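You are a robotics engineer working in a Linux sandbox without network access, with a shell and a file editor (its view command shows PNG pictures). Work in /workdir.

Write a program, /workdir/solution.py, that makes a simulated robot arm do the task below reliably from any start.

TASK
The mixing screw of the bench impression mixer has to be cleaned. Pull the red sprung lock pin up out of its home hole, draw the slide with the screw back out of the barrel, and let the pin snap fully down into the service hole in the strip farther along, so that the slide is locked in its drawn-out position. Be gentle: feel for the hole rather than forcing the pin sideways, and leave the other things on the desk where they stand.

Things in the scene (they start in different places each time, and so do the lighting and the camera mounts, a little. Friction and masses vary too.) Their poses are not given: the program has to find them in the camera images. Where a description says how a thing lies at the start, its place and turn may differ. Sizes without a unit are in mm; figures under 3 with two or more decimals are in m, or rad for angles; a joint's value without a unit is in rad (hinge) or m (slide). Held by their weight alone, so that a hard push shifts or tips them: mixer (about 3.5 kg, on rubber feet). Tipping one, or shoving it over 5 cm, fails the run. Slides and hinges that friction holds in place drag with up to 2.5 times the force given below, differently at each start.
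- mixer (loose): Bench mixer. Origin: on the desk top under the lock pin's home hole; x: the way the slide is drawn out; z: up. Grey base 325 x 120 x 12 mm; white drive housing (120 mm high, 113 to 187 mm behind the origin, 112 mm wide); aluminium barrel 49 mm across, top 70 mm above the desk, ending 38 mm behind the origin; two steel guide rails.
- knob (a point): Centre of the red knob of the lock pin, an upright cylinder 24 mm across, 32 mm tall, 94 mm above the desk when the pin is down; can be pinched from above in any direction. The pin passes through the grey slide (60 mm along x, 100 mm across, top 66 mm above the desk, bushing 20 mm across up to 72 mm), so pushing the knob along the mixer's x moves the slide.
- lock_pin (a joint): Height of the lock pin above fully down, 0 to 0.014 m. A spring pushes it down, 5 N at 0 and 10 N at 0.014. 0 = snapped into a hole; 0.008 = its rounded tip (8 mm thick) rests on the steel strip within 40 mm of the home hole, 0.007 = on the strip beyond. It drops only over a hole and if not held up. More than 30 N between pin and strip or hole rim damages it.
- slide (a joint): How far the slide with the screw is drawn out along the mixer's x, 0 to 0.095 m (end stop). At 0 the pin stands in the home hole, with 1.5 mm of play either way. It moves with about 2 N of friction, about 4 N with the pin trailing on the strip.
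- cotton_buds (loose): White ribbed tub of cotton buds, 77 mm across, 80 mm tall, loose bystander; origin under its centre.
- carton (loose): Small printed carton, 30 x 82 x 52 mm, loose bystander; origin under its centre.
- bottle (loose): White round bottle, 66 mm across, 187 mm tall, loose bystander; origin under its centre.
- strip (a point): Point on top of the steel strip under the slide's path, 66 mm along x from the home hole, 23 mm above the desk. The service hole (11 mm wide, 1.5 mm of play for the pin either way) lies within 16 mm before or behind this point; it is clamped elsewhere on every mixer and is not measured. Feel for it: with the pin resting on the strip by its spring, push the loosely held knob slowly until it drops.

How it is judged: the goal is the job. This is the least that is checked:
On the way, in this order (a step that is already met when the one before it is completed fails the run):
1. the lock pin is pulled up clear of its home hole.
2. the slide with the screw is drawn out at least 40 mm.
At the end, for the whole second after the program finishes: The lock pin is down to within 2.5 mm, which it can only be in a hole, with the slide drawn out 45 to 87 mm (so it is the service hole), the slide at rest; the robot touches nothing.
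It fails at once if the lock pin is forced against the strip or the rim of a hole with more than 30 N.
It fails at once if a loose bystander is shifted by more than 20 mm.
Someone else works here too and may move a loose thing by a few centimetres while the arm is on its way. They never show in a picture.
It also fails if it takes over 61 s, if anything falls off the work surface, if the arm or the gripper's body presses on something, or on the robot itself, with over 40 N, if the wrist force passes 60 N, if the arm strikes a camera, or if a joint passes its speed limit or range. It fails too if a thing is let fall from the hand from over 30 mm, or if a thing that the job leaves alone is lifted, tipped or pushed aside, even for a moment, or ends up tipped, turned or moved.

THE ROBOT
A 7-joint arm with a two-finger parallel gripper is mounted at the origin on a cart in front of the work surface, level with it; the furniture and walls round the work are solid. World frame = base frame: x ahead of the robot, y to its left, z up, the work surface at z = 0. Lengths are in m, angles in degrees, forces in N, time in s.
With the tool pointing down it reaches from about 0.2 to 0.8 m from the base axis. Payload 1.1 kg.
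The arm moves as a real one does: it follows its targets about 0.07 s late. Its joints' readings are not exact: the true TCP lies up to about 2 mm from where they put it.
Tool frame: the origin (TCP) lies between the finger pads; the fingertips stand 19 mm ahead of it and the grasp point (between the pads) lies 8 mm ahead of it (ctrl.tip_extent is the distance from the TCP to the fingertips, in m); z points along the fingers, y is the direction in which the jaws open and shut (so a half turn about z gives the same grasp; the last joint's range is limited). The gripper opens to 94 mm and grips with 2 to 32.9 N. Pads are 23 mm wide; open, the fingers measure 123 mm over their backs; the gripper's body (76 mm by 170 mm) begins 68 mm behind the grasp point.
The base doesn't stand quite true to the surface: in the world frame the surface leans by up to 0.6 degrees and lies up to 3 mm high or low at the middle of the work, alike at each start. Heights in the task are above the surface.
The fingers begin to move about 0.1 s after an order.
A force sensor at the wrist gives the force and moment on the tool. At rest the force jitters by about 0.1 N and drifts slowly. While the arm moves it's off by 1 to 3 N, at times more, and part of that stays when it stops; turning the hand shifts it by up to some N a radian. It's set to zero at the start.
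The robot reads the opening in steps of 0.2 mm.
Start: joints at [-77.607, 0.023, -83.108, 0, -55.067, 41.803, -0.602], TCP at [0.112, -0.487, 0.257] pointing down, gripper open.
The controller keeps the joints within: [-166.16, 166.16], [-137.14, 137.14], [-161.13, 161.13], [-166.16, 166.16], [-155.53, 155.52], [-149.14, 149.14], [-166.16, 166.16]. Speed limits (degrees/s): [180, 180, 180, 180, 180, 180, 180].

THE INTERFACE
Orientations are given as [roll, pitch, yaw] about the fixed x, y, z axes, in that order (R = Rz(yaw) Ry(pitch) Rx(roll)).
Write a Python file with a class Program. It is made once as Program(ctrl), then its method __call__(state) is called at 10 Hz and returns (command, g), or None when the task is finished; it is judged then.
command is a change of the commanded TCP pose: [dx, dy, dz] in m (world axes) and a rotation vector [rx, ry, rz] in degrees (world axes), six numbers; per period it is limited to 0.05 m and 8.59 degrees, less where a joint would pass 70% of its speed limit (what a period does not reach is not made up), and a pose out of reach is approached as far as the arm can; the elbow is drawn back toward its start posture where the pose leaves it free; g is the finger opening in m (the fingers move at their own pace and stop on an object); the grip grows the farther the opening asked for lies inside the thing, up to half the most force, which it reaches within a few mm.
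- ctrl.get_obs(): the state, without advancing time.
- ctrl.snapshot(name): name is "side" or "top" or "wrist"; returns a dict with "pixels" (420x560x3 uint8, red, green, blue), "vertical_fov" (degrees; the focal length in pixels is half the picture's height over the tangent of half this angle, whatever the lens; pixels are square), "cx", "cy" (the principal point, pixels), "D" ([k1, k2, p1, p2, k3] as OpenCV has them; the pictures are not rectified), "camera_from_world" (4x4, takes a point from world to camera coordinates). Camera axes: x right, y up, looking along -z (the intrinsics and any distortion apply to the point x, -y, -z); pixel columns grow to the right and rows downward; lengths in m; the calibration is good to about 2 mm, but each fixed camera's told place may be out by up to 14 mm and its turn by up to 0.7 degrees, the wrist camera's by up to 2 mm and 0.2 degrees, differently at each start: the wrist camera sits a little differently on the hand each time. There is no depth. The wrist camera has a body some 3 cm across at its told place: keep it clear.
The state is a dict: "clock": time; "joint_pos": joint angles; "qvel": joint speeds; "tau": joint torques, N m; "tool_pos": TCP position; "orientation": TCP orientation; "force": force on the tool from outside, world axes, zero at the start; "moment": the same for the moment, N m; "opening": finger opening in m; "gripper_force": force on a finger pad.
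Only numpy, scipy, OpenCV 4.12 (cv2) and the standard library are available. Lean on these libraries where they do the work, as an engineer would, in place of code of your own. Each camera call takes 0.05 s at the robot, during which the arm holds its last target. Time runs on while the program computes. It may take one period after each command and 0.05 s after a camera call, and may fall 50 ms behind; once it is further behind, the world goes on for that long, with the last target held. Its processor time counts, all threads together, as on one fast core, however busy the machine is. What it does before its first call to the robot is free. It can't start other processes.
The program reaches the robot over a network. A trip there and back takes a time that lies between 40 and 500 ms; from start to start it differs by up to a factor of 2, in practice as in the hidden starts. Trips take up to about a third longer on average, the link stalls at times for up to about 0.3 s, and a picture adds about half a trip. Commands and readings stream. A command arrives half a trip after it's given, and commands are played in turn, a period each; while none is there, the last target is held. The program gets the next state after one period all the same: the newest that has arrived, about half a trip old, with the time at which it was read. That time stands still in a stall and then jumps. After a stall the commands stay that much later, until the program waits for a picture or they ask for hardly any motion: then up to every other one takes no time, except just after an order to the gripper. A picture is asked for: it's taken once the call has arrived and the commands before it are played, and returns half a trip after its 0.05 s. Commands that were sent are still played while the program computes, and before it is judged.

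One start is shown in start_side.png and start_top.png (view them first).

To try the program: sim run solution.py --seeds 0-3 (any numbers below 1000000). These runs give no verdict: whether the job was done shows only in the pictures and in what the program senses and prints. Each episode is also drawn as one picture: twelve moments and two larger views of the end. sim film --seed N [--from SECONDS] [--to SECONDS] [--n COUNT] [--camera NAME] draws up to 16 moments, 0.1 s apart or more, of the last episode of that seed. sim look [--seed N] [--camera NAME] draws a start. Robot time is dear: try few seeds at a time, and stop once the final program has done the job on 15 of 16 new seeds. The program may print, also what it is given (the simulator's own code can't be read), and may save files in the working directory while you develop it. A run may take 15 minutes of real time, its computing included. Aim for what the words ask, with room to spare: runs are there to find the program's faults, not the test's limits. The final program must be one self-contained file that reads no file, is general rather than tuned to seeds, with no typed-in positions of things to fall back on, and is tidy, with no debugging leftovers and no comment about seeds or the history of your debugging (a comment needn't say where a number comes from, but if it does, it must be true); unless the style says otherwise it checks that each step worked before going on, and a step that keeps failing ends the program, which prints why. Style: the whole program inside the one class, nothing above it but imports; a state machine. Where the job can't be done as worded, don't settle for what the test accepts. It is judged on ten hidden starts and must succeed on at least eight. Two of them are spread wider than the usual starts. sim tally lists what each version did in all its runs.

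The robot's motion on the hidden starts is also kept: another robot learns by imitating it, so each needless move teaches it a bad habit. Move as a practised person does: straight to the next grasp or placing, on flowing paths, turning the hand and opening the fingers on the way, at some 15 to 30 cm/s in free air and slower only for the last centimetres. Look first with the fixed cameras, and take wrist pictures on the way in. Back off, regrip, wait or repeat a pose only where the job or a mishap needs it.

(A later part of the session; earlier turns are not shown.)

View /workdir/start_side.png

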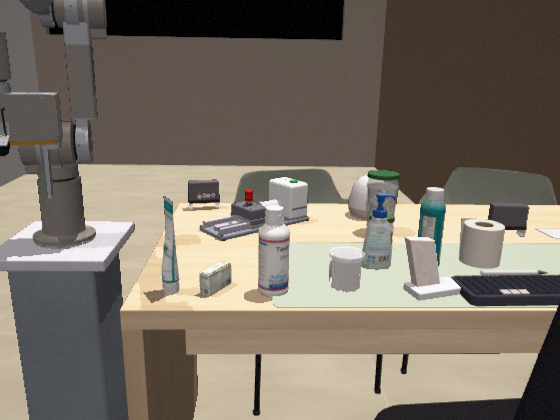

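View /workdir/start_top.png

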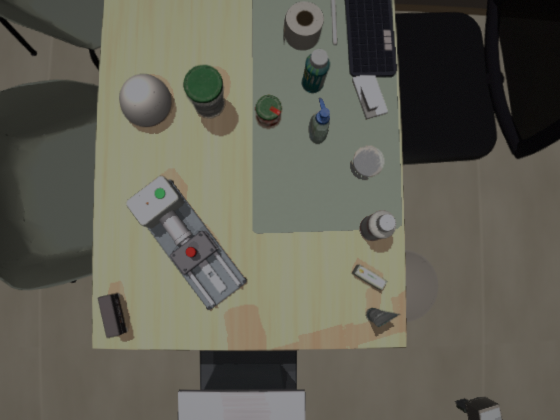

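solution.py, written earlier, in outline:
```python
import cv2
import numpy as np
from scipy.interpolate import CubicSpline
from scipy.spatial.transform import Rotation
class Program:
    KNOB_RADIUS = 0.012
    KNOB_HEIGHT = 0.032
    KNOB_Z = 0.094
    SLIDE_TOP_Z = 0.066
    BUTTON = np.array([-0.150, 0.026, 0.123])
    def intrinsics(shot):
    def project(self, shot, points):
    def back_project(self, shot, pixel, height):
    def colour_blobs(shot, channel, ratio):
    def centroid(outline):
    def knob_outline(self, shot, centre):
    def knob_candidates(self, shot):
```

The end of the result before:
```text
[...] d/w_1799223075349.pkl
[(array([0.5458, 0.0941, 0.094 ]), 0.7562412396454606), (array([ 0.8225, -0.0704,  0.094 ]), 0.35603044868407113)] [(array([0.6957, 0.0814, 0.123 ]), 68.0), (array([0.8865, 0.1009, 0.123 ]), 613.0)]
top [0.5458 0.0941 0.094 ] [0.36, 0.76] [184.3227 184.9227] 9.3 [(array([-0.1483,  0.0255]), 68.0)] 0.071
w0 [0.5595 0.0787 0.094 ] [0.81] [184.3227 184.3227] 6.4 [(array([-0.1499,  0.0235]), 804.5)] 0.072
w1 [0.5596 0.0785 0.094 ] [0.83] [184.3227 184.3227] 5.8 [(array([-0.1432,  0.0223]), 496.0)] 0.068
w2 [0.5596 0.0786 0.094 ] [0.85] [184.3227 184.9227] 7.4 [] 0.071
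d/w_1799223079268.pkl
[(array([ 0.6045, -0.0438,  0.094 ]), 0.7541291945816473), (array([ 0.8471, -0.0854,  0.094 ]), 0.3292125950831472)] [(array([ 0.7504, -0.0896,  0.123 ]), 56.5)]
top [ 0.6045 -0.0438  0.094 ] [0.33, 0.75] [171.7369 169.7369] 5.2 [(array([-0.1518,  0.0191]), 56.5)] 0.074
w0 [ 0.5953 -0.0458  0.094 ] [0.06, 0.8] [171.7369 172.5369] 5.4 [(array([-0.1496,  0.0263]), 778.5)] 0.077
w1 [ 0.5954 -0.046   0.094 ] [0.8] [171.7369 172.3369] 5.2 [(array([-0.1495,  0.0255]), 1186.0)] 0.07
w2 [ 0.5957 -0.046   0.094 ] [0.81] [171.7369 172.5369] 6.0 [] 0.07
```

```bash
cd /workdir; cat > b.py <<'E'
import pickle,glob,numpy as np,cv2,time
from solution import Program
P=Program();ims=[]
for f in sorted(glob.glob('d/w_*')):
    o=pickle.load(open(f,'rb'));s=o['w2'];k=max(P.knob_candidates(s),key=lambda a:a[1])[0]
    c=P.project(s,k)[0].astype(int);x0,y0=c-50
    im=cv2.resize(s['pixels'][y0:y0+100,x0:x0+100],None,fx=5,fy=5,interpolation=cv2.INTER_NEAREST)
    cv2.polylines(im,[((P.knob_outline(s,k)-[x0,y0]+.5)*5).astype(np.int32)],True,(0,255,0))
    for b in P.colour_blobs(s,0,1.7):cv2.polylines(im,[((b-[x0,y0]+.5)*5).astype(np.int32)],True,(0,255,255))
    ims.append(im)
cv2.imwrite('m.png',np.hstack(ims)[...,::-1])
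E
python3 b.py
```

View /workdir/m.png

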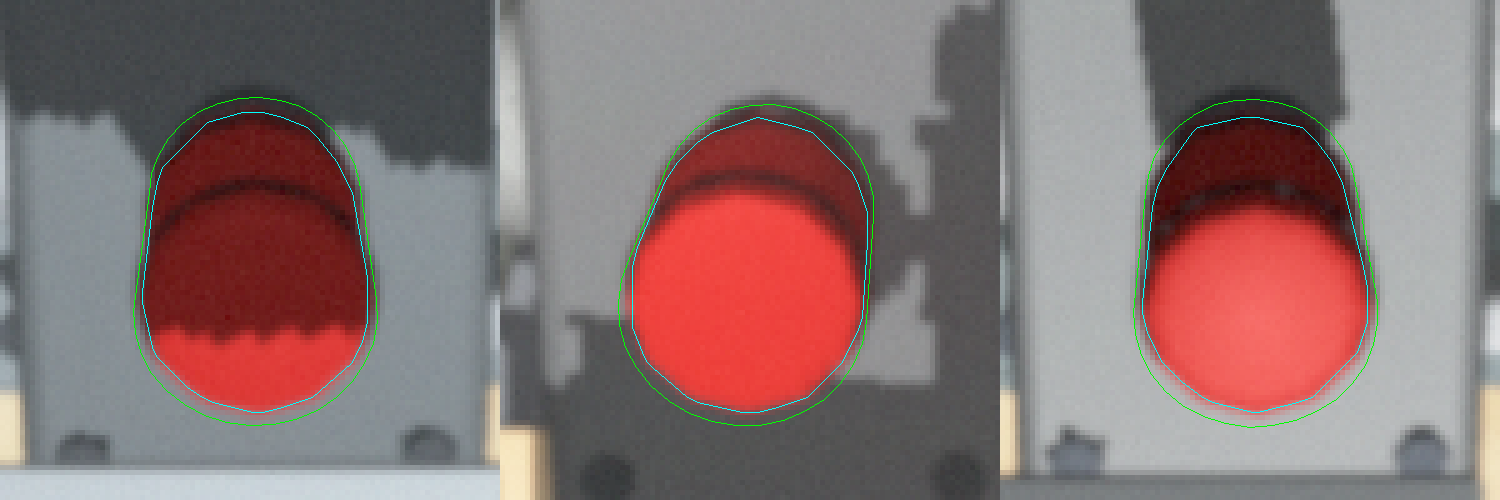

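```bash
cd /workdir; cp solution.py vis0.py; cat > exp.py <<'E'
import pickle,time
exec(open('/workdir/vis0.py').read().replace('class Program','class V'))
class Program(V):
    def __init__(s,c):
        s.c=c;s.g=s.run();s.o={};s.log=[];s.ph='';s.op=.055;s.ax=np.array([1,0,0.])
    def __call__(s,st):
        s.st=st
        r=next(s.g,None)
        if r is None: pickle.dump(s.o,open('d/e_%d.pkl'%(time.time()*1000),'wb'))
        elif s.ph:
            M=np.array([s.ax,np.cross([0,0,1],s.ax),[0,0,1]])
            print(s.ph,'%.2f'%st['clock'],np.round(M@(s.p-s.k)*1e3,1)[[0,2]],np.round(M@(st['tool_pos']-s.k)*1e3,1),np.round(M@st['force'],1),'%.1f %.1f %.1f'%(s.op*1e3,st['opening']*1e3,st['gripper_force']))
        return r
    def move(s,p,yaw,T):
        p0=s.p.copy();r0=s.r;r1=r0 if yaw is None else Rotation.from_euler('xyz',[np.pi,0,yaw]);rv=(r1*r0.inv()).as_rotvec(degrees=True)
        n=int(T*10);u=np.linspace(0,1,n+1);u=u*u*(3-2*u)
        for d in np.diff(u):
            s.p=s.p+(p-p0)*d
            yield np.r_[(p-p0)*d,rv*d],s.op
        s.r=r1
    def wait(s,n):
        for _ in range(n): yield np.zeros(6),s.op
    def run(s):
        t=s.o['top']=s.c.snapshot('top');k=max(s.knob_candidates(t),key=lambda a:a[1])[0]
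        gs=[s.back_project(t,s.centroid(b),.123) for b in s.colour_blobs(t,1,1.4)]
        g=min(gs,key=lambda q:abs(np.linalg.norm(q-k)-.155));y=np.arctan2(*(k-g)[1::-1])+.17
        s.p=s.st['tool_pos'].copy();s.r=Rotation.from_euler('xyz',s.st['orientation'],degrees=True)
        yield from s.move(np.r_[k[:2],.26],y-np.pi/2,3.2)
        yield from s.move(np.r_[k[:2],.18],y-np.pi/2,.8)
        w=s.o['w0']=s.c.snapshot('wrist');k=max(s.knob_candidates(w),key=lambda a:a[1])[0];y,_=s.edge_heading(w,k,y)
        s.k=k;s.ax=np.array([np.cos(y),np.sin(y),0]);up=np.array([0,0,1.])
        yield from s.move(np.r_[k[:2],.14],y-np.pi/2,.6)
        yield from s.move(k+.010*up,None,.7)
        s.ph='close'
        yield from s.wait(3)
        s.op=.016
        yield from s.wait(12)
        s.ph='lift'
        yield from s.move(s.p+.0115*up,None,.6)
        yield from s.wait(5)
        s.ph='draw'
        yield from s.move(s.p+.043*s.ax,None,1.2)
        s.ph='set'
        yield from s.move(s.p-.0035*up,None,.4)
        yield from s.wait(4)
        s.op=.028
        yield from s.wait(8)
        s.o['w1']=s.c.snapshot('wrist')
        f0=s.st['force']@s.ax
        s.ph='feel'
        for i in range(85):
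            if f0-s.st['force']@s.ax>11: break
            s.p=s.p+s.ax*.0005
            yield np.r_[s.ax*.0005,0,0,0],s.op
        s.ph='stop'
        yield from s.wait(5)
        yield from s.move(s.p-.004*s.ax,None,.4)
        s.op=.05
        yield from s.wait(6)
        s.o['w2']=s.c.snapshot('wrist')
E
sim run exp.py --seeds 0-1
```

```text
seed 0: ran (23.86 s, 0.06 s of it while the program computed)
  peaks (forces smoothed over 0.04 s; joint_speed as a share of its limit): {'wrist_N': 16.71, 'joint_speed': 0.37}
  printed:
    close 6.10 [-0. 10.] [ 0.   0.  25.1] [-0.6 -0.8 -0.1] 55.0 55.0 0.0
    close 6.18 [-0. 10.] [ 0.   0.4 19. ] [-0.7  0.2  0.3] 55.0 55.0 0.0
    close 6.29 [-0. 10.] [ 0.   0.5 13.3] [-0.6  0.7 -0.1] 55.0 55.0 0.0
    close 6.38 [-0. 10.] [ 0.1  0.5 10.8] [-0.8 -0.1 -0.3] 16.0 55.0 0.0
    close 6.49 [-0. 10.] [-0.1  0.4 10.4] [-0.7 -0.1 -0.1] 16.0 55.0 0.0
    close 6.59 [-0. 10.] [-0.1  0.4 10.4] [-0.7 -0.1 -0.1] 16.0 55.0 0.0
    close 6.68 [-0. 10.] [-0.1  0.4 10.4] [-0.9 -0.1  0. ] 16.0 55.0 0.0
    close 6.78 [-0. 10.] [-0.1  0.4 10.4] [-0.7 -0.   0. ] 16.0 53.5 0.0
    close 6.90 [-0. 10.] [-0.2  0.4 10.4] [-0.6  0.   0.2] 16.0 32.9 0.0
    close 6.98 [-0. 10.] [-0.3  0.3 10.4] [-1.7  1.4 -0.4] 16.0 23.6 16.4
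    close 7.06 [-0. 10.] [-0.3  0.3 10.4] [-1.5  1.  -0.6] 16.0 23.6 16.4
    close 7.17 [-0. 10.] [-0.3  0.3 10.3] [-1.4  1.  -0.8] 16.0 23.6 16.4
    close 7.28 [-0. 10.] [-0.3  0.3 10.3] [-1.6  0.9 -0.7] 16.0 23.6 16.4
    close 7.39 [-0. 10.] [-0.3  0.3 10.3] [-1.5  1.1 -0.7] 16.0 23.6 16.4
    close 7.50 [-0. 10.] [-0.3  0.3 10.3] [-1.6  1.1 -0.7] 16.0 23.6 16.4
    lift 7.60 [-0.  10.9] [-0.3  0.3 10.4] [-1.5  1.1 -0.7] 16.0 23.6 16.4
    lift 7.67 [-0. 13.] [-0.3  0.3 10.3] [-1.5  1.  -0.7] 16.0 23.6 16.4
    lift 7.78 [-0.  15.7] [-0.3  0.3 10.3] [-1.6  1.  -0.9] 16.0 23.6 16.4
    lift 7.89 [-0.  18.5] [-0.3  0.3 10.3] [-1.6  1.  -0.7] 16.0 23.6 16.4
    lift 7.99 [-0.  20.6] [-0.3  0.3 10.4] [-2.7  0.6 -0.9] 16.0 23.6 16.4
    lift 8.08 [-0.  21.5] [-0.1  0.4 10.3] [-3.  -1.4 -0.2] 16.0 23.6 16.4
    lift 8.18 [-0.  21.5] [ 0.3  0.5 10.7] [-3.2 -3.6 -6.5] 16.0 23.6 16.4
    lift 8.29 [-0.  21.5] [ 0.9  0.5 12.7] [-3.3 -3.5 -7.4] 16.0 23.6 16.5
    lift 8.38 [-0.  21.5] [ 0.9  0.5 15.7] [-2.6 -2.9 -7.6] 16.0 23.6 16.5
    lift 8.46 [-0.  21.5] [ 0.9  0.5 18.1] [-2.1 -3.1 -8.5] 16.0 23.6 16.5
    lift 8.55 [-0.  21.5] [ 1.   0.5 19.8] [-2.3 -3.2 -9.6] 16.0 23.6 16.5
    draw 8.68 [ 0.8 21.5] [ 1.   0.5 20.7] [ -1.8  -2.8 -10. ] 16.0 23.6 16.5
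    draw 8.78 [ 3.2 21.5] [ 1.   0.5 21.1] [ -1.7  -3.  -10.1] 16.0 23.6 16.4
    draw 8.88 [ 6.7 21.5] [ 0.9  0.5 21.4] [ -0.9  -2.6 -10.2] 16.0 23.6 16.4
    draw 8.98 [11.1 21.5] [ 0.9  0.5 21.6] [ -0.4  -2.1 -10. ] 16.0 23.6 16.4
    draw 9.09 [16.2 21.5] [ 0.9  0.5 22.2] [ -0.   -1.7 -10.2] 16.0 23.6 16.4
    draw 9.19 [21.5 21.5] [ 1.   0.5 24.3] [ -0.5  -1.6 -11.2] 16.0 23.6 16.4
    draw 9.28 [26.8 21.5] [ 1.4  0.8 24.5] [ -3.4  -3.3 -13.5] 16.0 23.6 16.4
    draw 9.39 [31.9 21.5] [ 4.6  1.6 24.6] [ -3.3  -4.4 -14.9] 16.0 23.6 16.4
    draw 9.45 [36.3 21.5] [ 7.3  1.8 24.5] [ -3.7  -4.3 -14.9] 16.0 23.6 16.4
    draw 9.57 [39.8 21.5] [13.3  1.9 24.5] [ -4.3  -4.  -15.6] 16.0 23.6 16.4
    draw 9.70 [42.2 21.5] [20.5  2.  24.5] [ -4.1  -3.9 -16. ] 16.0 23.6 16.4
    draw 9.76 [43.  21.5] [23.9  1.9 24.4] [ -4.5  -3.1 -14.1] 16.0 23.6 16.4
    set 9.89 [43. 21.] [32.   1.7 24.3] [ -3.1   0.5 -11. ] 16.0 23.6 16.4
    set 9.97 [43.  19.7] [35.9  1.6 24. ] [ -2.5   1.6 -11.4] 16.0 23.6 16.4
    set 10.07 [43.  18.5] [40.2  1.5 23.3] [ -2.9   1.9 -10.8] 16.0 23.6 16.5
    set 10.18 [43. 18.] [42.6  1.4 22.7] [ -3.    3.1 -10.6] 16.0 23.6 16.5
    set 10.29 [43. 18.] [43.2  1.3 22.2] [ -3.3   4.6 -10.3] 16.0 23.6 16.5
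    set 10.37 [43. 18.] [43.2  1.3 21.9] [ -3.3   5.  -10.2] 16.0 23.6 16.5
    set 10.49 [43. 18.] [43.4  1.3 21.1] [ -3.3   4.3 -10. ] 16.0 23.6 16.5
    set 10.59 [43. 18.] [43.6  1.3 20.6] [-3.1  4.2 -9.6] 16.0 23.6 16.5
    set 10.67 [43. 18.] [43.6  1.3 20.5] [-3.3  4.5 -9.5] 28.0 23.6 16.5
    set 10.79 [43. 18.] [43.7  1.3 20.5] [-3.1  4.7 -9.7] 28.0 23.6 16.5
    set 10.89 [43. 18.] [43.7  1.3 20.5] [-3.1  4.7 -9.5] 28.0 23.6 16.5
    set 10.97 [43. 18.] [43.7  1.3 20.5] [-3.2  4.7 -9.6] 28.0 23.6 16.5
    set 11.09 [43. 18.] [43.6  0.9 20.8] [-1.1  0.2 -0.1] 28.0 24.9 0.0
    set 11.19 [43. 18.] [43.2 -0.2 20.9] [-0.3  0.1 -0.9] 28.0 27.7 0.0
    set 11.29 [43. 18.] [43.1 -0.6 21. ] [-0.5  0.4 -0.1] 28.0 27.9 0.0
    set 11.38 [43. 18.] [43.  -0.7 21. ] [-0.6  0.4 -0.4] 28.0 27.9 0.0
    feel 11.46 [43.5 18. ] [42.9 -0.8 21. ] [-0.7  0.2 -0.5] 28.0 27.9 0.0
    feel 12.01 [44. 18.] [43.1 -0.6 19.2] [-1.   0.1 -0.6] 28.0 27.9 0.0
    feel 12.11 [44.5 18. ] [43.2 -0.6 19.1] [-1.  -0.  -0.4] 28.0 27.9 0.0
    feel 12.22 [45. 18.] [43.2 -0.6 19.1] [-0.8 -0.1 -0.4] 28.0 27.9 0.0
    feel 12.31 [45.5 18. ] [43.  -0.7 19.1] [-0.7 -0.1 -0.4] 28.0 27.9 0.0
    feel 12.39 [46. 18.] [43.2 -0.6 18.8] [-0.3 -0.1 -0.6] 28.0 27.9 0.0
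    feel 12.47 [46.5 18. ] [43.9 -0.1 17.9] [-0.4 -0.1 -0.1] 28.0 27.9 0.0
    feel 12.61 [47. 18.] [44.6  0.4 16.7] [-0.6 -0.5 -0.2] 28.0 27.9 0.0
    feel 12.69 [47.5 18. ] [44.9  0.6 16.3] [-0.8 -0.  -0.3] 28.0 27.9 0.0
    feel 12.81 [48. 18.] [45.3  0.8 16.2] [-0.7 -0.6 -0.3] 28.0 27.9 0.0
    feel 12.91 [48.5 18. ] [45.2  0.8 17.3] [-0.9  0.  -0.3] 28.0 27.9 0.0
    feel 13.02 [49. 18.] [45.3  0.8 18.2] [-1.4  0.1 -0.1] 28.0 27.9 0.0
    feel 13.07 [49.5 18. ] [45.5  0.7 18.6] [-1.2 -0.4 -0.1] 28.0 27.9 0.0
    feel 13.21 [50. 18.] [46.1  0.4 18.7] [-4.2  2.  -1.5] 28.0 28.1 1.6
    feel 13.29 [50.5 18. ] [46.7  0.4 18.7] [-4.5  1.6 -2.3] 28.0 28.1 1.8
    feel 13.42 [51. 18.] [48.1  0.4 18.7] [-3.4  1.3 -1.7] 28.0 28.1 1.4
    feel 13.52 [51.5 18. ] [48.9  0.4 18.7] [-2.9  1.4 -1.5] 28.0 28.1 1.4
    feel 13.60 [52. 18.] [49.5  0.4 18.7] [-3.1  1.6 -1.9] 28.0 28.1 1.3
    feel 13.72 [52.5 18. ] [50.1  0.3 18.8] [-3.   2.  -1.8] 28.0 28.1 1.4
    feel 13.80 [53. 18.] [50.5  0.3 18.8] [-3.4  1.8 -1.6] 28.0 28.1 1.3
    feel 13.92 [53.5 18. ] [51.1  0.3 18.8] [-3.1  1.9 -1.9] 28.0 28.1 1.3
    feel 14.02 [54. 18.] [51.6  0.3 18.8] [-3.   1.2 -1.7] 28.0 28.1 1.3
    feel 14.09 [54.5 18. ] [51.9  0.3 18.8] [-2.9  1.6 -1.8] 28.0 28.1 1.3
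    feel 14.19 [55. 18.] [52.5  0.3 18.8] [-3.2  1.2 -1.9] 28.0 28.1 1.3
    feel 14.32 [55.5 18. ] [53.1  0.3 18.8] [-3.   1.5 -1.8] 28.0 28.1 1.4
    feel 14.43 [56. 18.] [53.6  0.3 18.8] [-3.3  1.3 -2.2] 28.0 28.1 1.3
    feel 14.50 [56.5 18. ] [54.   0.3 18.8] [-3.2  0.8 -1.9] 28.0 28.1 1.3
    feel 14.62 [57. 18.] [54.6  0.3 18.8] [-3.3  1.2 -2.2] 28.0 28.1 1.3
    feel 14.72 [57.5 18. ] [55.1  0.3 18.8] [-3.4  1.5 -2.3] 28.0 28.1 1.4
    feel 14.82 [58. 18.] [55.6  0.3 18.8] [-3.2  0.9 -2.3] 28.0 28.1 1.3
    feel 14.92 [58.5 18. ] [56.1  0.3 18.8] [-3.7  1.2 -2.6] 28.0 28.1 1.3
    feel 15.02 [59. 18.] [56.6  0.3 18.8] [-3.3  1.3 -2.7] 28.0 28.1 1.3
    feel 15.12 [59.5 18. ] [57.1  0.3 18.8] [-3.2  1.1 -2.3] 28.0 28.1 1.3
    feel 15.22 [60. 18.] [57.6  0.3 18.8] [-3.4  1.2 -2.5] 28.0 28.1 1.4
    feel 15.30 [60.5 18. ] [58.   0.3 18.8] [-3.4  1.2 -2.5] 28.0 28.1 1.3
    feel 15.41 [61. 18.] [58.5  0.3 18.8] [-3.6  1.  -2.3] 28.0 28.1 1.3
    feel 15.47 [61.5 18. ] [58.9  0.3 18.8] [-3.4  1.2 -2.6] 28.0 28.1 1.4
    feel 15.62 [62. 18.] [59.6  0.3 18.8] [-4.   0.8 -2.4] 28.0 28.1 1.3
    feel 15.72 [62.5 18. ] [60.1  0.3 18.8] [-3.7  0.4 -2.5] 28.0 28.1 1.3
    feel 15.79 [63. 18.] [60.4  0.3 18.8] [-3.8  0.1 -2.9] 28.0 28.1 1.3
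    feel 15.92 [63.5 18. ] [61.   0.3 18.8] [-3.5  0.4 -3. ] 28.0 28.1 1.4
    feel 16.01 [64. 18.] [61.5  0.3 18.8] [-3.2  0.4 -2.5] 28.0 28.1 1.4
    feel 16.11 [64.5 18. ] [62.   0.3 18.8] [-3.3  0.  -2.7] 28.0 28.1 1.3
    feel 16.22 [65. 18.] [62.5  0.3 18.8] [-3.4  0.2 -2.8] 28.0 28.1 1.3
    feel 16.31 [65.5 18. ] [63.   0.3 18.8] [-3.4  0.3 -2.6] 28.0 28.1 1.3
    feel 16.39 [66. 18.] [63.4  0.3 18.8] [-3.1  0.7 -2.6] 28.0 28.1 1.3
    feel 16.51 [66.5 18. ] [64.   0.3 18.8] [-3.3  0.1 -2.7] 28.0 28.1 1.4
    feel 16.61 [67. 18.] [64.5  0.3 18.8] [-3.4 -0.3 -2.9] 28.0 28.1 1.3
    feel 16.72 [67.5 18. ] [65.1  0.3 18.8] [-3.  -0.2 -2.9] 28.0 28.1 1.3
    feel 16.82 [68. 18.] [65.6  0.3 18.8] [-3.3 -0.4 -2.9] 28.0 28.1 1.3
    feel 16.91 [68.5 18. ] [66.   0.3 18.8] [-3.7 -0.3 -2.8] 28.0 28.1 1.3
    feel 17.02 [69. 18.] [66.6  0.3 18.8] [-3.5 -0.1 -2.7] 28.0 28.1 1.3
    feel 17.10 [69.5 18. ] [67.   0.3 18.8] [-3.6 -0.3 -2.5] 28.0 28.1 1.3
    feel 17.19 [70. 18.] [67.4  0.3 18.8] [-3.5 -0.2 -2.7] 28.0 28.1 1.3
    feel 17.29 [70.5 18. ] [67.9  0.3 18.8] [-3.5 -0.1 -2.7] 28.0 28.1 1.3
    feel 17.42 [71. 18.] [68.5  0.3 18.8] [-3.5  0.2 -3.1] 28.0 28.1 1.4
    feel 17.52 [71.5 18. ] [69.1  0.3 18.8] [-3.5 -0.2 -3.2] 28.0 28.1 1.3
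    feel 17.62 [72. 18.] [69.6  0.3 18.8] [-3.4  0.1 -3.3] 28.0 28.1 1.4
    feel 17.70 [72.5 18. ] [70.   0.3 18.8] [-3.2  0.3 -3.1] 28.0 28.1 1.3
    feel 17.82 [73. 18.] [70.6  0.3 18.8] [-3.3 -0.2 -2.9] 28.0 28.1 1.3
    feel 17.91 [73.5 18. ] [71.   0.3 18.8] [-3.1 -0.2 -3.1] 28.0 28.1 1.3
    feel 18.02 [74. 18.] [71.5  0.3 18.8] [-3.1 -0.1 -2.9] 28.0 28.1 1.4
    feel 18.12 [74.5 18. ] [72.1  0.3 18.8] [-3.4 -0.8 -2.7] 28.0 28.1 1.3
    feel 18.22 [75. 18.] [72.6  0.3 18.8] [-3.4 -0.  -2.8] 28.0 28.1 1.3
    feel 18.29 [75.5 18. ] [73.   0.3 18.9] [-3.4 -0.5 -2.2] 28.0 28.1 1.1
    feel 18.38 [76. 18.] [73.6  0.4 18.9] [-2.3 -0.3 -1.2] 28.0 28.1 0.8
    feel 18.52 [76.5 18. ] [74.9  0.7 18.9] [-1.   0.2  0.1] 28.0 27.9 0.0
    feel 18.57 [77. 18.] [75.2  0.7 18.9] [-0.7  0.1  0.3] 28.0 27.9 0.0
    feel 18.73 [77.5 18. ] [75.6  0.5 18.9] [-0.7  0.1 -0.1] 28.0 27.9 0.0
    feel 18.79 [78. 18.] [75.8  0.4 18.8] [-0.9  0.   0. ] 28.0 27.9 0.0
    feel 18.91 [78.5 18. ] [76.2  0.4 18.8] [-1.2  0.1 -0.1] 28.0 27.9 0.0
    feel 19.01 [79. 18.] [76.6  0.3 18.8] [-1.   0.3 -0.4] 28.0 27.9 0.0
    feel 19.10 [79.5 18. ] [76.9  0.2 18.8] [-1.2  0.1 -0.1] 28.0 27.9 0.0
    feel 19.20 [80. 18.] [77.4  0.2 18.8] [-1.1 -0.   0. ] 28.0 27.9 0.0
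    feel 19.32 [80.5 18. ] [77.9  0.2 18.8] [-1.9  0.4 -0.8] 28.0 27.9 0.5
    feel 19.40 [81. 18.] [78.1  0.2 18.8] [-2.8  0.8 -1.3] 28.0 27.9 1.0
    feel 19.48 [81.5 18. ] [78.3  0.2 18.8] [-3.1  0.6 -1.5] 28.0 28.1 1.2
    feel 19.62 [82. 18.] [79.1  0.2 18.8] [-3.2 -0.  -1.1] 28.0 28.1 1.2
    feel 19.72 [82.5 18. ] [79.8  0.2 18.8] [-3.   0.3 -0.9] 28.0 28.1 1.2
    feel 19.82 [83. 18.] [80.4  0.2 18.8] [-3.1  0.4 -0.8] 28.0 28.1 1.2
    feel 19.89 [83.5 18. ] [80.8  0.3 18.8] [-3.   0.3 -1.1] 28.0 28.1 1.2
    feel 19.96 [84. 18.] [81.2  0.2 18.8] [-3.1  0.2 -0.8] 28.0 28.1 1.2
    feel 20.12 [84.5 18. ] [81.5  0.2 18.8] [-5.2  0.7 -1.9] 28.0 28.1 2.3
    feel 20.21 [85. 18.] [81.6  0.2 18.9] [-6.5  1.  -2.6] 28.0 28.1 2.9
    feel 20.32 [85.5 18. ] [81.8  0.1 18.9] [-8.   1.4 -3.2] 28.0 28.1 3.6
    stop 20.42 [85.5 18. ] [81.9  0.1 18.9] [-9.2  1.8 -3.8] 28.0 28.1 4.1
    stop 20.47 [85.5 18. ] [81.9  0.1 18.9] [-9.8  2.1 -4.2] 28.0 28.1 4.4
    stop 20.62 [85.5 18. ] [82.1  0.1 18.9] [-11.8   2.3  -5.2] 28.0 28.1 5.3
    stop 20.71 [85.5 18. ] [82.6 -0.  18.9] [-10.9   1.3  -5.4] 28.0 28.1 4.9
    stop 20.80 [85.5 18. ] [82.9 -0.1 18.9] [-10.5   1.3  -4.9] 28.0 28.1 4.8
    stop 20.91 [84.9 18. ] [82.9 -0.1 18.9] [-10.6   1.3  -4.9] 28.0 28.1 4.8
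    stop 21.01 [83.5 18. ] [82.9 -0.1 18.9] [-10.5   1.4  -4.9] 28.0 28.1 4.8
    stop 21.12 [82.1 18. ] [82.9 -0.1 18.9] [-10.5   1.3  -5. ] 28.0 28.1 4.8
    stop 21.22 [81.5 18. ] [82.9 -0.1 18.9] [-10.7   1.4  -4.8] 28.0 28.1 4.8
    stop 21.32 [81.5 18. ] [82.9 -0.1 18.9] [-10.7   1.4  -5. ] 50.0 28.1 4.8
    stop 21.42 [81.5 18. ] [82.9 -0.1 18.9] [-10.5   1.4  -4.9] 50.0 28.1 4.8
    stop 21.52 [81.5 18. ] [82.9 -0.1 18.9] [-10.5   1.5  -4.8] 50.0 28.1 4.8
    stop 21.59 [81.5 18. ] [82.9 -0.1 18.9] [-10.7   1.6  -5. ] 50.0 28.1 4.8
    stop 21.68 [81.5 18. ] [82.9 -0.1 18.9] [-10.6   1.6  -5. ] 50.0 28.1 4.8
    stop 21.82 [81.5 18. ] [84.8  1.  18.8] [-1.2 -0.8  0.2] 50.0 44.5 0.0
seed 1: ran (21.8 s, 0.1 s of it while the program computed)
  peaks (forces smoothed over 0.04 s; joint_speed as a share of its limit): {'wrist_N': 17.87, 'joint_speed': 0.31}
  printed:
    close 6.18 [ 0. 10.] [-0.1  0.6 30. ] [ 0.1 -0.3  0.2] 55.0 55.0 0.0
    close 6.28 [ 0. 10.] [ 0.2  0.6 22. ] [ 0.1 -0.2 -0.3] 55.0 55.0 0.0
    close 6.38 [ 0. 10.] [ 0.3  0.6 15.9] [ 0.7 -0.6 -0.5] 55.0 55.0 0.0
    close 6.47 [ 0. 10.] [ 0.5  0.6 11.7] [-0.4 -0.  -0.7] 16.0 55.0 0.0
    close 6.60 [ 0. 10.] [ 0.1  0.6 10.5] [-0.5 -0.3 -0.2] 16.0 55.0 0.0
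    close 6.68 [ 0. 10.] [ 0.1  0.6 10.6] [-0.4 -0.2 -0.1] 16.0 55.0 0.0
    close 6.79 [ 0. 10.] [ 0.1  0.5 10.5] [-0.5 -0.3 -0.1] 16.0 55.0 0.0
    close 6.89 [ 0. 10.] [ 0.1  0.6 10.5] [-0.4 -0.2  0.1] 16.0 55.0 0.0
    close 6.97 [ 0. 10.] [ 0.1  0.6 10.5] [-0.3 -0.3  0. ] 16.0 48.1 0.0
    close 7.08 [ 0. 10.] [ 0.2  0.6 10.5] [-0.8 -0.6  1.1] 16.0 29.7 2.6
    close 7.16 [ 0. 10.] [ 1.3  0.6 10.4] [ 7.1 -0.8  5.7] 16.0 23.6 16.4
    close 7.30 [ 0. 10.] [ 1.3  0.6 10.4] [ 7.1 -0.8  5.7] 16.0 23.6 16.4
    close 7.39 [ 0. 10.] [ 1.3  0.6 10.4] [ 7.1 -0.7  5.8] 16.0 23.6 16.4
    close 7.43 [ 0. 10.] [ 1.3  0.6 10.4] [ 7.  -0.8  5.9] 16.0 23.6 16.4
    close 7.58 [ 0. 10.] [ 1.3  0.6 10.4] [ 7.2 -0.7  5.8] 16.0 23.6 16.4
    lift 7.67 [ 0.  10.9] [ 1.3  0.6 10.4] [ 7.1 -0.8  5.8] 16.0 23.6 16.4
    lift 7.78 [ 0. 13.] [ 1.3  0.6 10.4] [ 7.1 -0.8  5.8] 16.0 23.6 16.4
    lift 7.88 [ 0.  15.7] [ 1.3  0.6 10.4] [ 7.  -0.8  5.8] 16.0 23.6 16.4
    lift 8.00 [ 0.  18.5] [ 1.3  0.6 10.4] [ 7.1 -0.9  5.9] 16.0 23.6 16.4
    lift 8.07 [ 0.  20.6] [ 1.3  0.6 10.4] [ 7.1 -0.9  5.8] 16.0 23.6 16.4
    lift 8.19 [ 0.  21.5] [ 1.3  0.6 10.4] [ 6.3 -1.   5.5] 16.0 23.6 16.4
    lift 8.28 [ 0.  21.5] [ 1.4  0.6 10.4] [ 4.  -0.9  4.2] 16.0 23.6 16.4
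    lift 8.38 [ 0.  21.5] [ 1.5  0.6 10.5] [ 0.  -0.9 -1.8] 16.0 23.6 16.4
    lift 8.49 [ 0.  21.5] [ 1.6  0.6 11.9] [-2.7 -1.2 -7.8] 16.0 23.6 16.5
    lift 8.59 [ 0.  21.5] [ 1.6  0.6 15.9] [-1.2 -1.5 -8.2] 16.0 23.6 16.5
    lift 8.68 [ 0.  21.5] [ 1.7  0.6 18.5] [-0.7 -1.1 -9.1] 16.0 23.6 16.5
    draw 8.78 [ 0.8 21.5] [ 1.7  0.6 19.7] [-0.3 -1.2 -9.5] 16.0 23.6 16.4
    draw 8.89 [ 3.2 21.5] [ 1.6  0.6 20.5] [ 0.5 -0.9 -9.6] 16.0 23.6 16.4
    draw 8.97 [ 6.7 21.5] [ 1.6  0.6 20.9] [ 1.1 -1.1 -9.8] 16.0 23.6 16.4
    draw 9.07 [11.1 21.5] [ 1.6  0.6 21.2] [ 1.7 -1.  -9.9] 16.0 23.6 16.4
    draw 9.20 [16.2 21.5] [ 1.6  0.6 21.7] [ 2.  -1.1 -9.8] 16.0 23.6 16.4
    draw 9.29 [21.5 21.5] [ 1.6  0.6 23.1] [  2.3  -1.8 -10.8] 16.0 23.6 16.4
    draw 9.40 [26.8 21.5] [ 1.9  0.6 24.7] [ -1.5  -1.  -14.6] 16.0 23.6 16.4
    draw 9.50 [31.9 21.5] [ 3.7  0.7 24.8] [ -5.2  -1.5 -16.2] 16.0 23.6 16.5
    draw 9.59 [36.3 21.5] [ 8.   0.8 24.7] [ -5.2  -4.  -14.9] 16.0 23.6 16.5
    draw 9.68 [39.8 21.5] [12.3  0.9 24.7] [ -5.8  -5.2 -16. ] 16.0 23.6 16.5
    draw 9.78 [42.2 21.5] [18.1  1.2 24.7] [ -4.8  -3.9 -15.1] 16.0 23.6 16.5
    draw 9.90 [43.  21.5] [24.3  1.5 24.7] [ -4.7  -3.8 -16.5] 16.0 23.6 16.5
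    set 9.99 [43. 21.] [28.9  1.7 24.6] [ -4.9  -4.8 -17.2] 16.0 23.6 16.5
    set 10.09 [43.  19.7] [33.2  1.9 24.6] [ -5.6  -4.6 -16.6] 16.0 23.6 16.5
    set 10.13 [43.  18.5] [34.7  1.9 24.6] [ -5.4  -4.5 -16.2] 16.0 23.6 16.5
    set 10.28 [43. 18.] [38.7  2.1 24.6] [ -5.1  -4.  -16.6] 16.0 23.6 16.4
    set 10.39 [43. 18.] [39.5  2.2 24.6] [ -4.6  -4.8 -15.4] 16.0 23.6 16.4
    set 10.50 [43. 18.] [39.5  2.1 24.5] [ -3.8  -5.  -12.1] 16.0 23.6 16.5
    set 10.58 [43. 18.] [39.5  2.1 24.4] [ -3.5  -5.1 -10.9] 16.0 23.6 16.5
    set 10.69 [43. 18.] [39.5  2.1 23.8] [ -3.9  -4.8 -10.8] 16.0 23.6 16.5
    set 10.78 [43. 18.] [39.5  2.1 23.6] [ -4.2  -5.2 -10.8] 28.0 23.6 16.5
    set 10.88 [43. 18.] [39.5  2.1 23.6] [ -4.2  -5.  -10.7] 28.0 23.6 16.5
    set 10.94 [43. 18.] [39.5  2.1 23.6] [ -4.2  -5.  -10.6] 28.0 23.6 16.5
    set 11.07 [43. 18.] [39.5  2.1 23.6] [ -4.2  -4.9 -10.7] 28.0 23.6 16.5
    set 11.15 [43. 18.] [39.5  2.2 23.6] [ -4.2  -5.  -10.8] 28.0 23.6 16.5
    set 11.25 [43. 18.] [39.3  2.5 24. ] [-1.7 -0.5  1. ] 28.0 25.9 0.0
    set 11.39 [43. 18.] [39.5  2.7 24. ] [-0.2  0.  -0.4] 28.0 27.9 0.0
    set 11.49 [43. 18.] [40.3  2.8 23.1] [-0.3  0.3 -0.3] 28.0 27.9 0.0
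    feel 11.59 [43.5 18. ] [41.2  2.4 22.2] [ 0.1  0.  -0.1] 28.0 27.9 0.0
    feel 12.17 [44. 18.] [41.4  0.7 20.2] [-3.4  0.5  3.1] 28.0 28.1 1.6
    feel 12.29 [44.5 18. ] [41.4  0.6 19.8] [-3.7  0.4  3.9] 28.0 28.1 1.8
    feel 12.37 [45. 18.] [41.5  0.6 19.6] [-3.9  0.4  4.3] 28.0 28.1 2.0
    feel 12.49 [45.5 18. ] [41.5  0.6 19.4] [-5.2  0.2  6. ] 28.0 28.1 2.6
    feel 12.60 [46. 18.] [41.6  0.6 19.1] [-6.1 -0.1  7. ] 28.0 28.1 3.1
    feel 12.69 [46.5 18. ] [41.6  0.6 18.8] [-6.7 -0.3  8.1] 28.0 28.1 3.5
    feel 12.78 [47. 18.] [41.7  0.6 18.6] [-7.3 -0.2  8.9] 28.0 28.1 3.9
    feel 12.89 [47.5 18. ] [41.7  0.6 18.2] [-8.3 -0.1  9.4] 28.0 28.1 4.1
    feel 13.00 [48. 18.] [41.8  0.6 17.7] [-9.1  0.2 10.2] 28.0 28.1 4.6
    feel 13.09 [48.5 18. ] [41.8  0.6 17.7] [-10.   -0.4   9.1] 28.0 28.1 5.0
    feel 13.17 [49. 18.] [41.9  0.6 17.7] [-10.2  -0.3   9. ] 28.0 28.1 5.2
    feel 13.23 [49.5 18. ] [41.9  0.6 17.8] [-10.8  -0.2   8.5] 28.0 28.1 5.4
    feel 13.36 [50. 18.] [43.3  0.7 16.9] [-7.9 -0.3  8.3] 28.0 28.1 3.9
    feel 13.43 [50.5 18. ] [43.7  0.7 16.9] [-8.1 -0.4  7.7] 28.0 28.1 4.1
    feel 13.58 [51. 18.] [44.   0.7 16.9] [-9.9 -0.6  6.5] 28.0 28.1 5.0
    feel 13.68 [51.5 18. ] [45.   0.7 16.5] [-6.8 -0.4  7. ] 28.0 28.1 3.2
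    feel 13.79 [52. 18.] [45.5  0.8 16.5] [-7.9 -1.   6.3] 28.0 28.1 3.8
    feel 13.89 [52.5 18. ] [46.9  0.8 15.9] [-6.1 -0.6  5.4] 28.0 28.1 2.7
    feel 14.00 [53. 18.] [48.5  0.9 15.2] [-5.1 -0.8  5.1] 28.0 28.1 2.5
    feel 14.07 [53.5 18. ] [48.8  0.9 15.2] [-6.3 -1.1  4. ] 28.0 28.1 3.1
    feel 14.15 [54. 18.] [48.9  0.9 15.2] [-7.3 -1.1  3.3] 28.0 28.1 3.5
    feel 14.28 [54.5 18. ] [49.5  1.  15.2] [-5.7 -1.   4.7] 28.0 28.1 2.9
    feel 14.38 [55. 18.] [49.9  1.  15.2] [-6.9 -1.2  3.3] 28.0 28.1 3.7
    feel 14.45 [55.5 18. ] [50.1  1.  15.2] [-5.1 -1.8  3.4] 28.0 28.1 2.9
    feel 14.58 [56. 18.] [51.6  0.8 15.2] [-4.8 -0.3  4.5] 28.0 28.1 2.5
    feel 14.68 [56.5 18. ] [52.3  0.8 15.2] [-5.1  0.2  4.7] 28.0 28.1 2.5
    feel 14.77 [57. 18.] [52.9  0.9 15.1] [-5.2  0.9  4.6] 28.0 28.1 2.5
    feel 14.90 [57.5 18. ] [53.7  0.9 15.2] [-5.4  0.6  3. ] 28.0 28.1 2.6
    feel 14.99 [58. 18.] [54.6  0.9 15.3] [-5. -1.  3.] 28.0 28.1 2.5
    feel 15.07 [58.5 18. ] [55.2  0.9 15.3] [-5.1 -1.   2.3] 28.0 28.1 2.5
    feel 15.18 [59. 18.] [56.2  1.  15.4] [-4.8 -0.2  1.4] 28.0 28.1 2.4
    feel 15.26 [59.5 18. ] [56.7  1.  15.4] [-5.1 -1.9  0.1] 28.0 28.1 2.5
    feel 15.38 [60. 18.] [57.6  1.  15.4] [-5.1 -0.7  0.3] 28.0 28.1 2.4
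    feel 15.50 [60.5 18. ] [58.3  0.9 15.5] [-5.1 -0.4 -0.2] 28.0 28.1 2.4
    feel 15.53 [61. 18.] [58.6  0.9 15.5] [-5.   0.8 -0.8] 28.0 28.1 2.5
    feel 15.70 [61.5 18. ] [60.4  0.9 15.6] [-4.3  0.4 -5.1] 28.0 28.1 2.2
    feel 15.79 [62. 18.] [61.4  1.  15.9] [-3.7 -0.4 -4.4] 28.0 28.1 1.9
    feel 15.83 [62.5 18. ] [61.5  1.  16.4] [-3.3 -0.1 -3.9] 28.0 28.1 1.7
    feel 15.97 [63. 18.] [61.6  0.7 17.9] [-2.5  0.5 -2.8] 28.0 28.1 1.4
    feel 16.10 [63.5 18. ] [61.6  0.5 18.5] [-2.5  0.5 -3. ] 28.0 28.1 1.5
    feel 16.17 [64. 18.] [61.7  0.5 18.6] [-3.1  0.3 -3.6] 28.0 28.1 1.7
    feel 16.28 [64.5 18. ] [61.9  0.5 18.6] [-3.7  0.4 -4.7] 28.0 28.1 2.0
    feel 16.38 [65. 18.] [62.5  0.5 18.7] [-3.2 -0.  -3.2] 28.0 28.1 1.6
    feel 16.46 [65.5 18. ] [64.1  0.6 18.8] [ 0.1 -0.1 -0.5] 28.0 27.9 0.3
    feel 16.60 [66. 18.] [64.6  0.6 19. ] [-1.5 -0.3 -1.3] 28.0 27.9 0.8
    feel 16.66 [66.5 18. ] [64.6  0.6 19. ] [-1.6 -0.3 -1.1] 28.0 28.1 0.9
    feel 16.79 [67. 18.] [64.7  0.6 19. ] [-2.6 -0.4 -1.5] 28.0 28.1 1.4
    feel 16.90 [67.5 18. ] [64.9  0.6 19. ] [-3.9 -0.4 -2.2] 28.0 28.1 1.9
    feel 16.99 [68. 18.] [65.2  0.5 19. ] [-4.1  2.1 -2.3] 28.0 28.1 2.2
    feel 17.09 [68.5 18. ] [65.7  0.5 18.9] [-4.3  2.3 -2.4] 28.0 28.1 2.2
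    feel 17.18 [69. 18.] [66.1  0.5 18.9] [-4.5  1.8 -2.4] 28.0 28.1 2.2
    feel 17.23 [69.5 18. ] [66.4  0.5 19. ] [-4.4  1.8 -2.3] 28.0 28.1 2.2
    feel 17.39 [70. 18.] [66.9  0.5 18.9] [-4.5  1.8 -2.7] 28.0 28.1 2.2
    feel 17.50 [70.5 18. ] [67.3  0.5 18.9] [-4.6  1.3 -2.7] 28.0 28.1 2.2
    feel 17.59 [71. 18.] [67.7  0.5 18.9] [-4.5  1.1 -2.7] 28.0 28.1 2.2
    feel 17.69 [71.5 18. ] [68.2  0.6 18.9] [-5.4  0.8 -3.5] 28.0 28.1 2.7
    feel 17.77 [72. 18.] [68.3  0.6 18.9] [-5.8  0.9 -3.7] 28.0 28.1 3.0
    feel 17.89 [72.5 18. ] [68.4  0.6 19. ] [-7.2  0.6 -4.4] 28.0 28.1 3.5
    feel 17.96 [73. 18.] [68.5  0.6 19. ] [-7.7  0.6 -5.3] 28.0 28.1 3.8
    feel 18.09 [73.5 18. ] [68.6  0.6 19. ] [-9.1  0.8 -6. ] 28.0 28.1 4.4
    feel 18.19 [74. 18.] [68.7  0.6 19. ] [-9.9  0.7 -6.4] 28.0 28.1 4.9
    feel 18.28 [74.5 18. ] [68.8  0.6 19. ] [-10.7   0.7  -7. ] 28.0 28.1 5.3
    stop 18.38 [74.5 18. ] [68.9  0.6 19. ] [-11.5   0.6  -7.7] 28.0 28.1 5.8
    stop 18.45 [74.5 18. ] [68.9  0.6 19. ] [-11.9   0.6  -8.2] 28.0 28.1 6.1
    stop 18.60 [74.5 18. ] [69.4  0.6 19. ] [-11.    0.2  -8. ] 28.0 28.1 5.6
    stop 18.69 [74.5 18. ] [69.9  0.4 19. ] [-11.5   2.3  -7.9] 28.0 28.1 5.6
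    stop 18.73 [74.5 18. ] [70.1  0.3 19. ] [-11.5   2.5  -8. ] 28.0 28.1 5.7
    stop 18.90 [73.9 18. ] [70.4  0.3 19. ] [-11.5   2.2  -8. ] 28.0 28.1 5.6
    stop 18.98 [72.5 18. ] [70.3  0.2 19. ] [-11.5   2.2  -8.2] 28.0 28.1 5.6
    stop 19.07 [71.1 18. ] [70.3  0.3 19. ] [-11.6   2.3  -8.1] 28.0 28.1 5.6
    stop 19.20 [70.5 18. ] [70.3  0.3 19. ] [-11.5   2.2  -8.1] 28.0 28.1 5.6
    stop 19.29 [70.5 18. ] [70.4  0.3 19. ] [-11.6   2.2  -8.2] 50.0 28.1 5.6
    stop 19.38 [70.5 18. ] [70.3  0.3 19. ] [-11.5   2.3  -8.1] 50.0 28.1 5.6
    stop 19.47 [70.5 18. ] [70.4  0.3 19. ] [-11.5   2.3  -8.1] 50.0 28.1 5.6
    stop 19.58 [70.5 18. ] [70.3  0.3 19. ] [-11.5   2.3  -8.1] 50.0 28.1 5.6
    stop 19.69 [70.5 18. ] [70.2  0.2 18.9] [-9.5  2.4 -6.4] 50.0 28.1 4.7
    stop 19.78 [70.5 18. ] [73.6  0.3 18.7] [-0.6  1.7  0.7] 50.0 36.4 0.0
seed 0 drawn, picture: /workdir/pics/film_7_0.png
seed 1 drawn, picture: /workdir/pics/film_7_1.png
2 run
```

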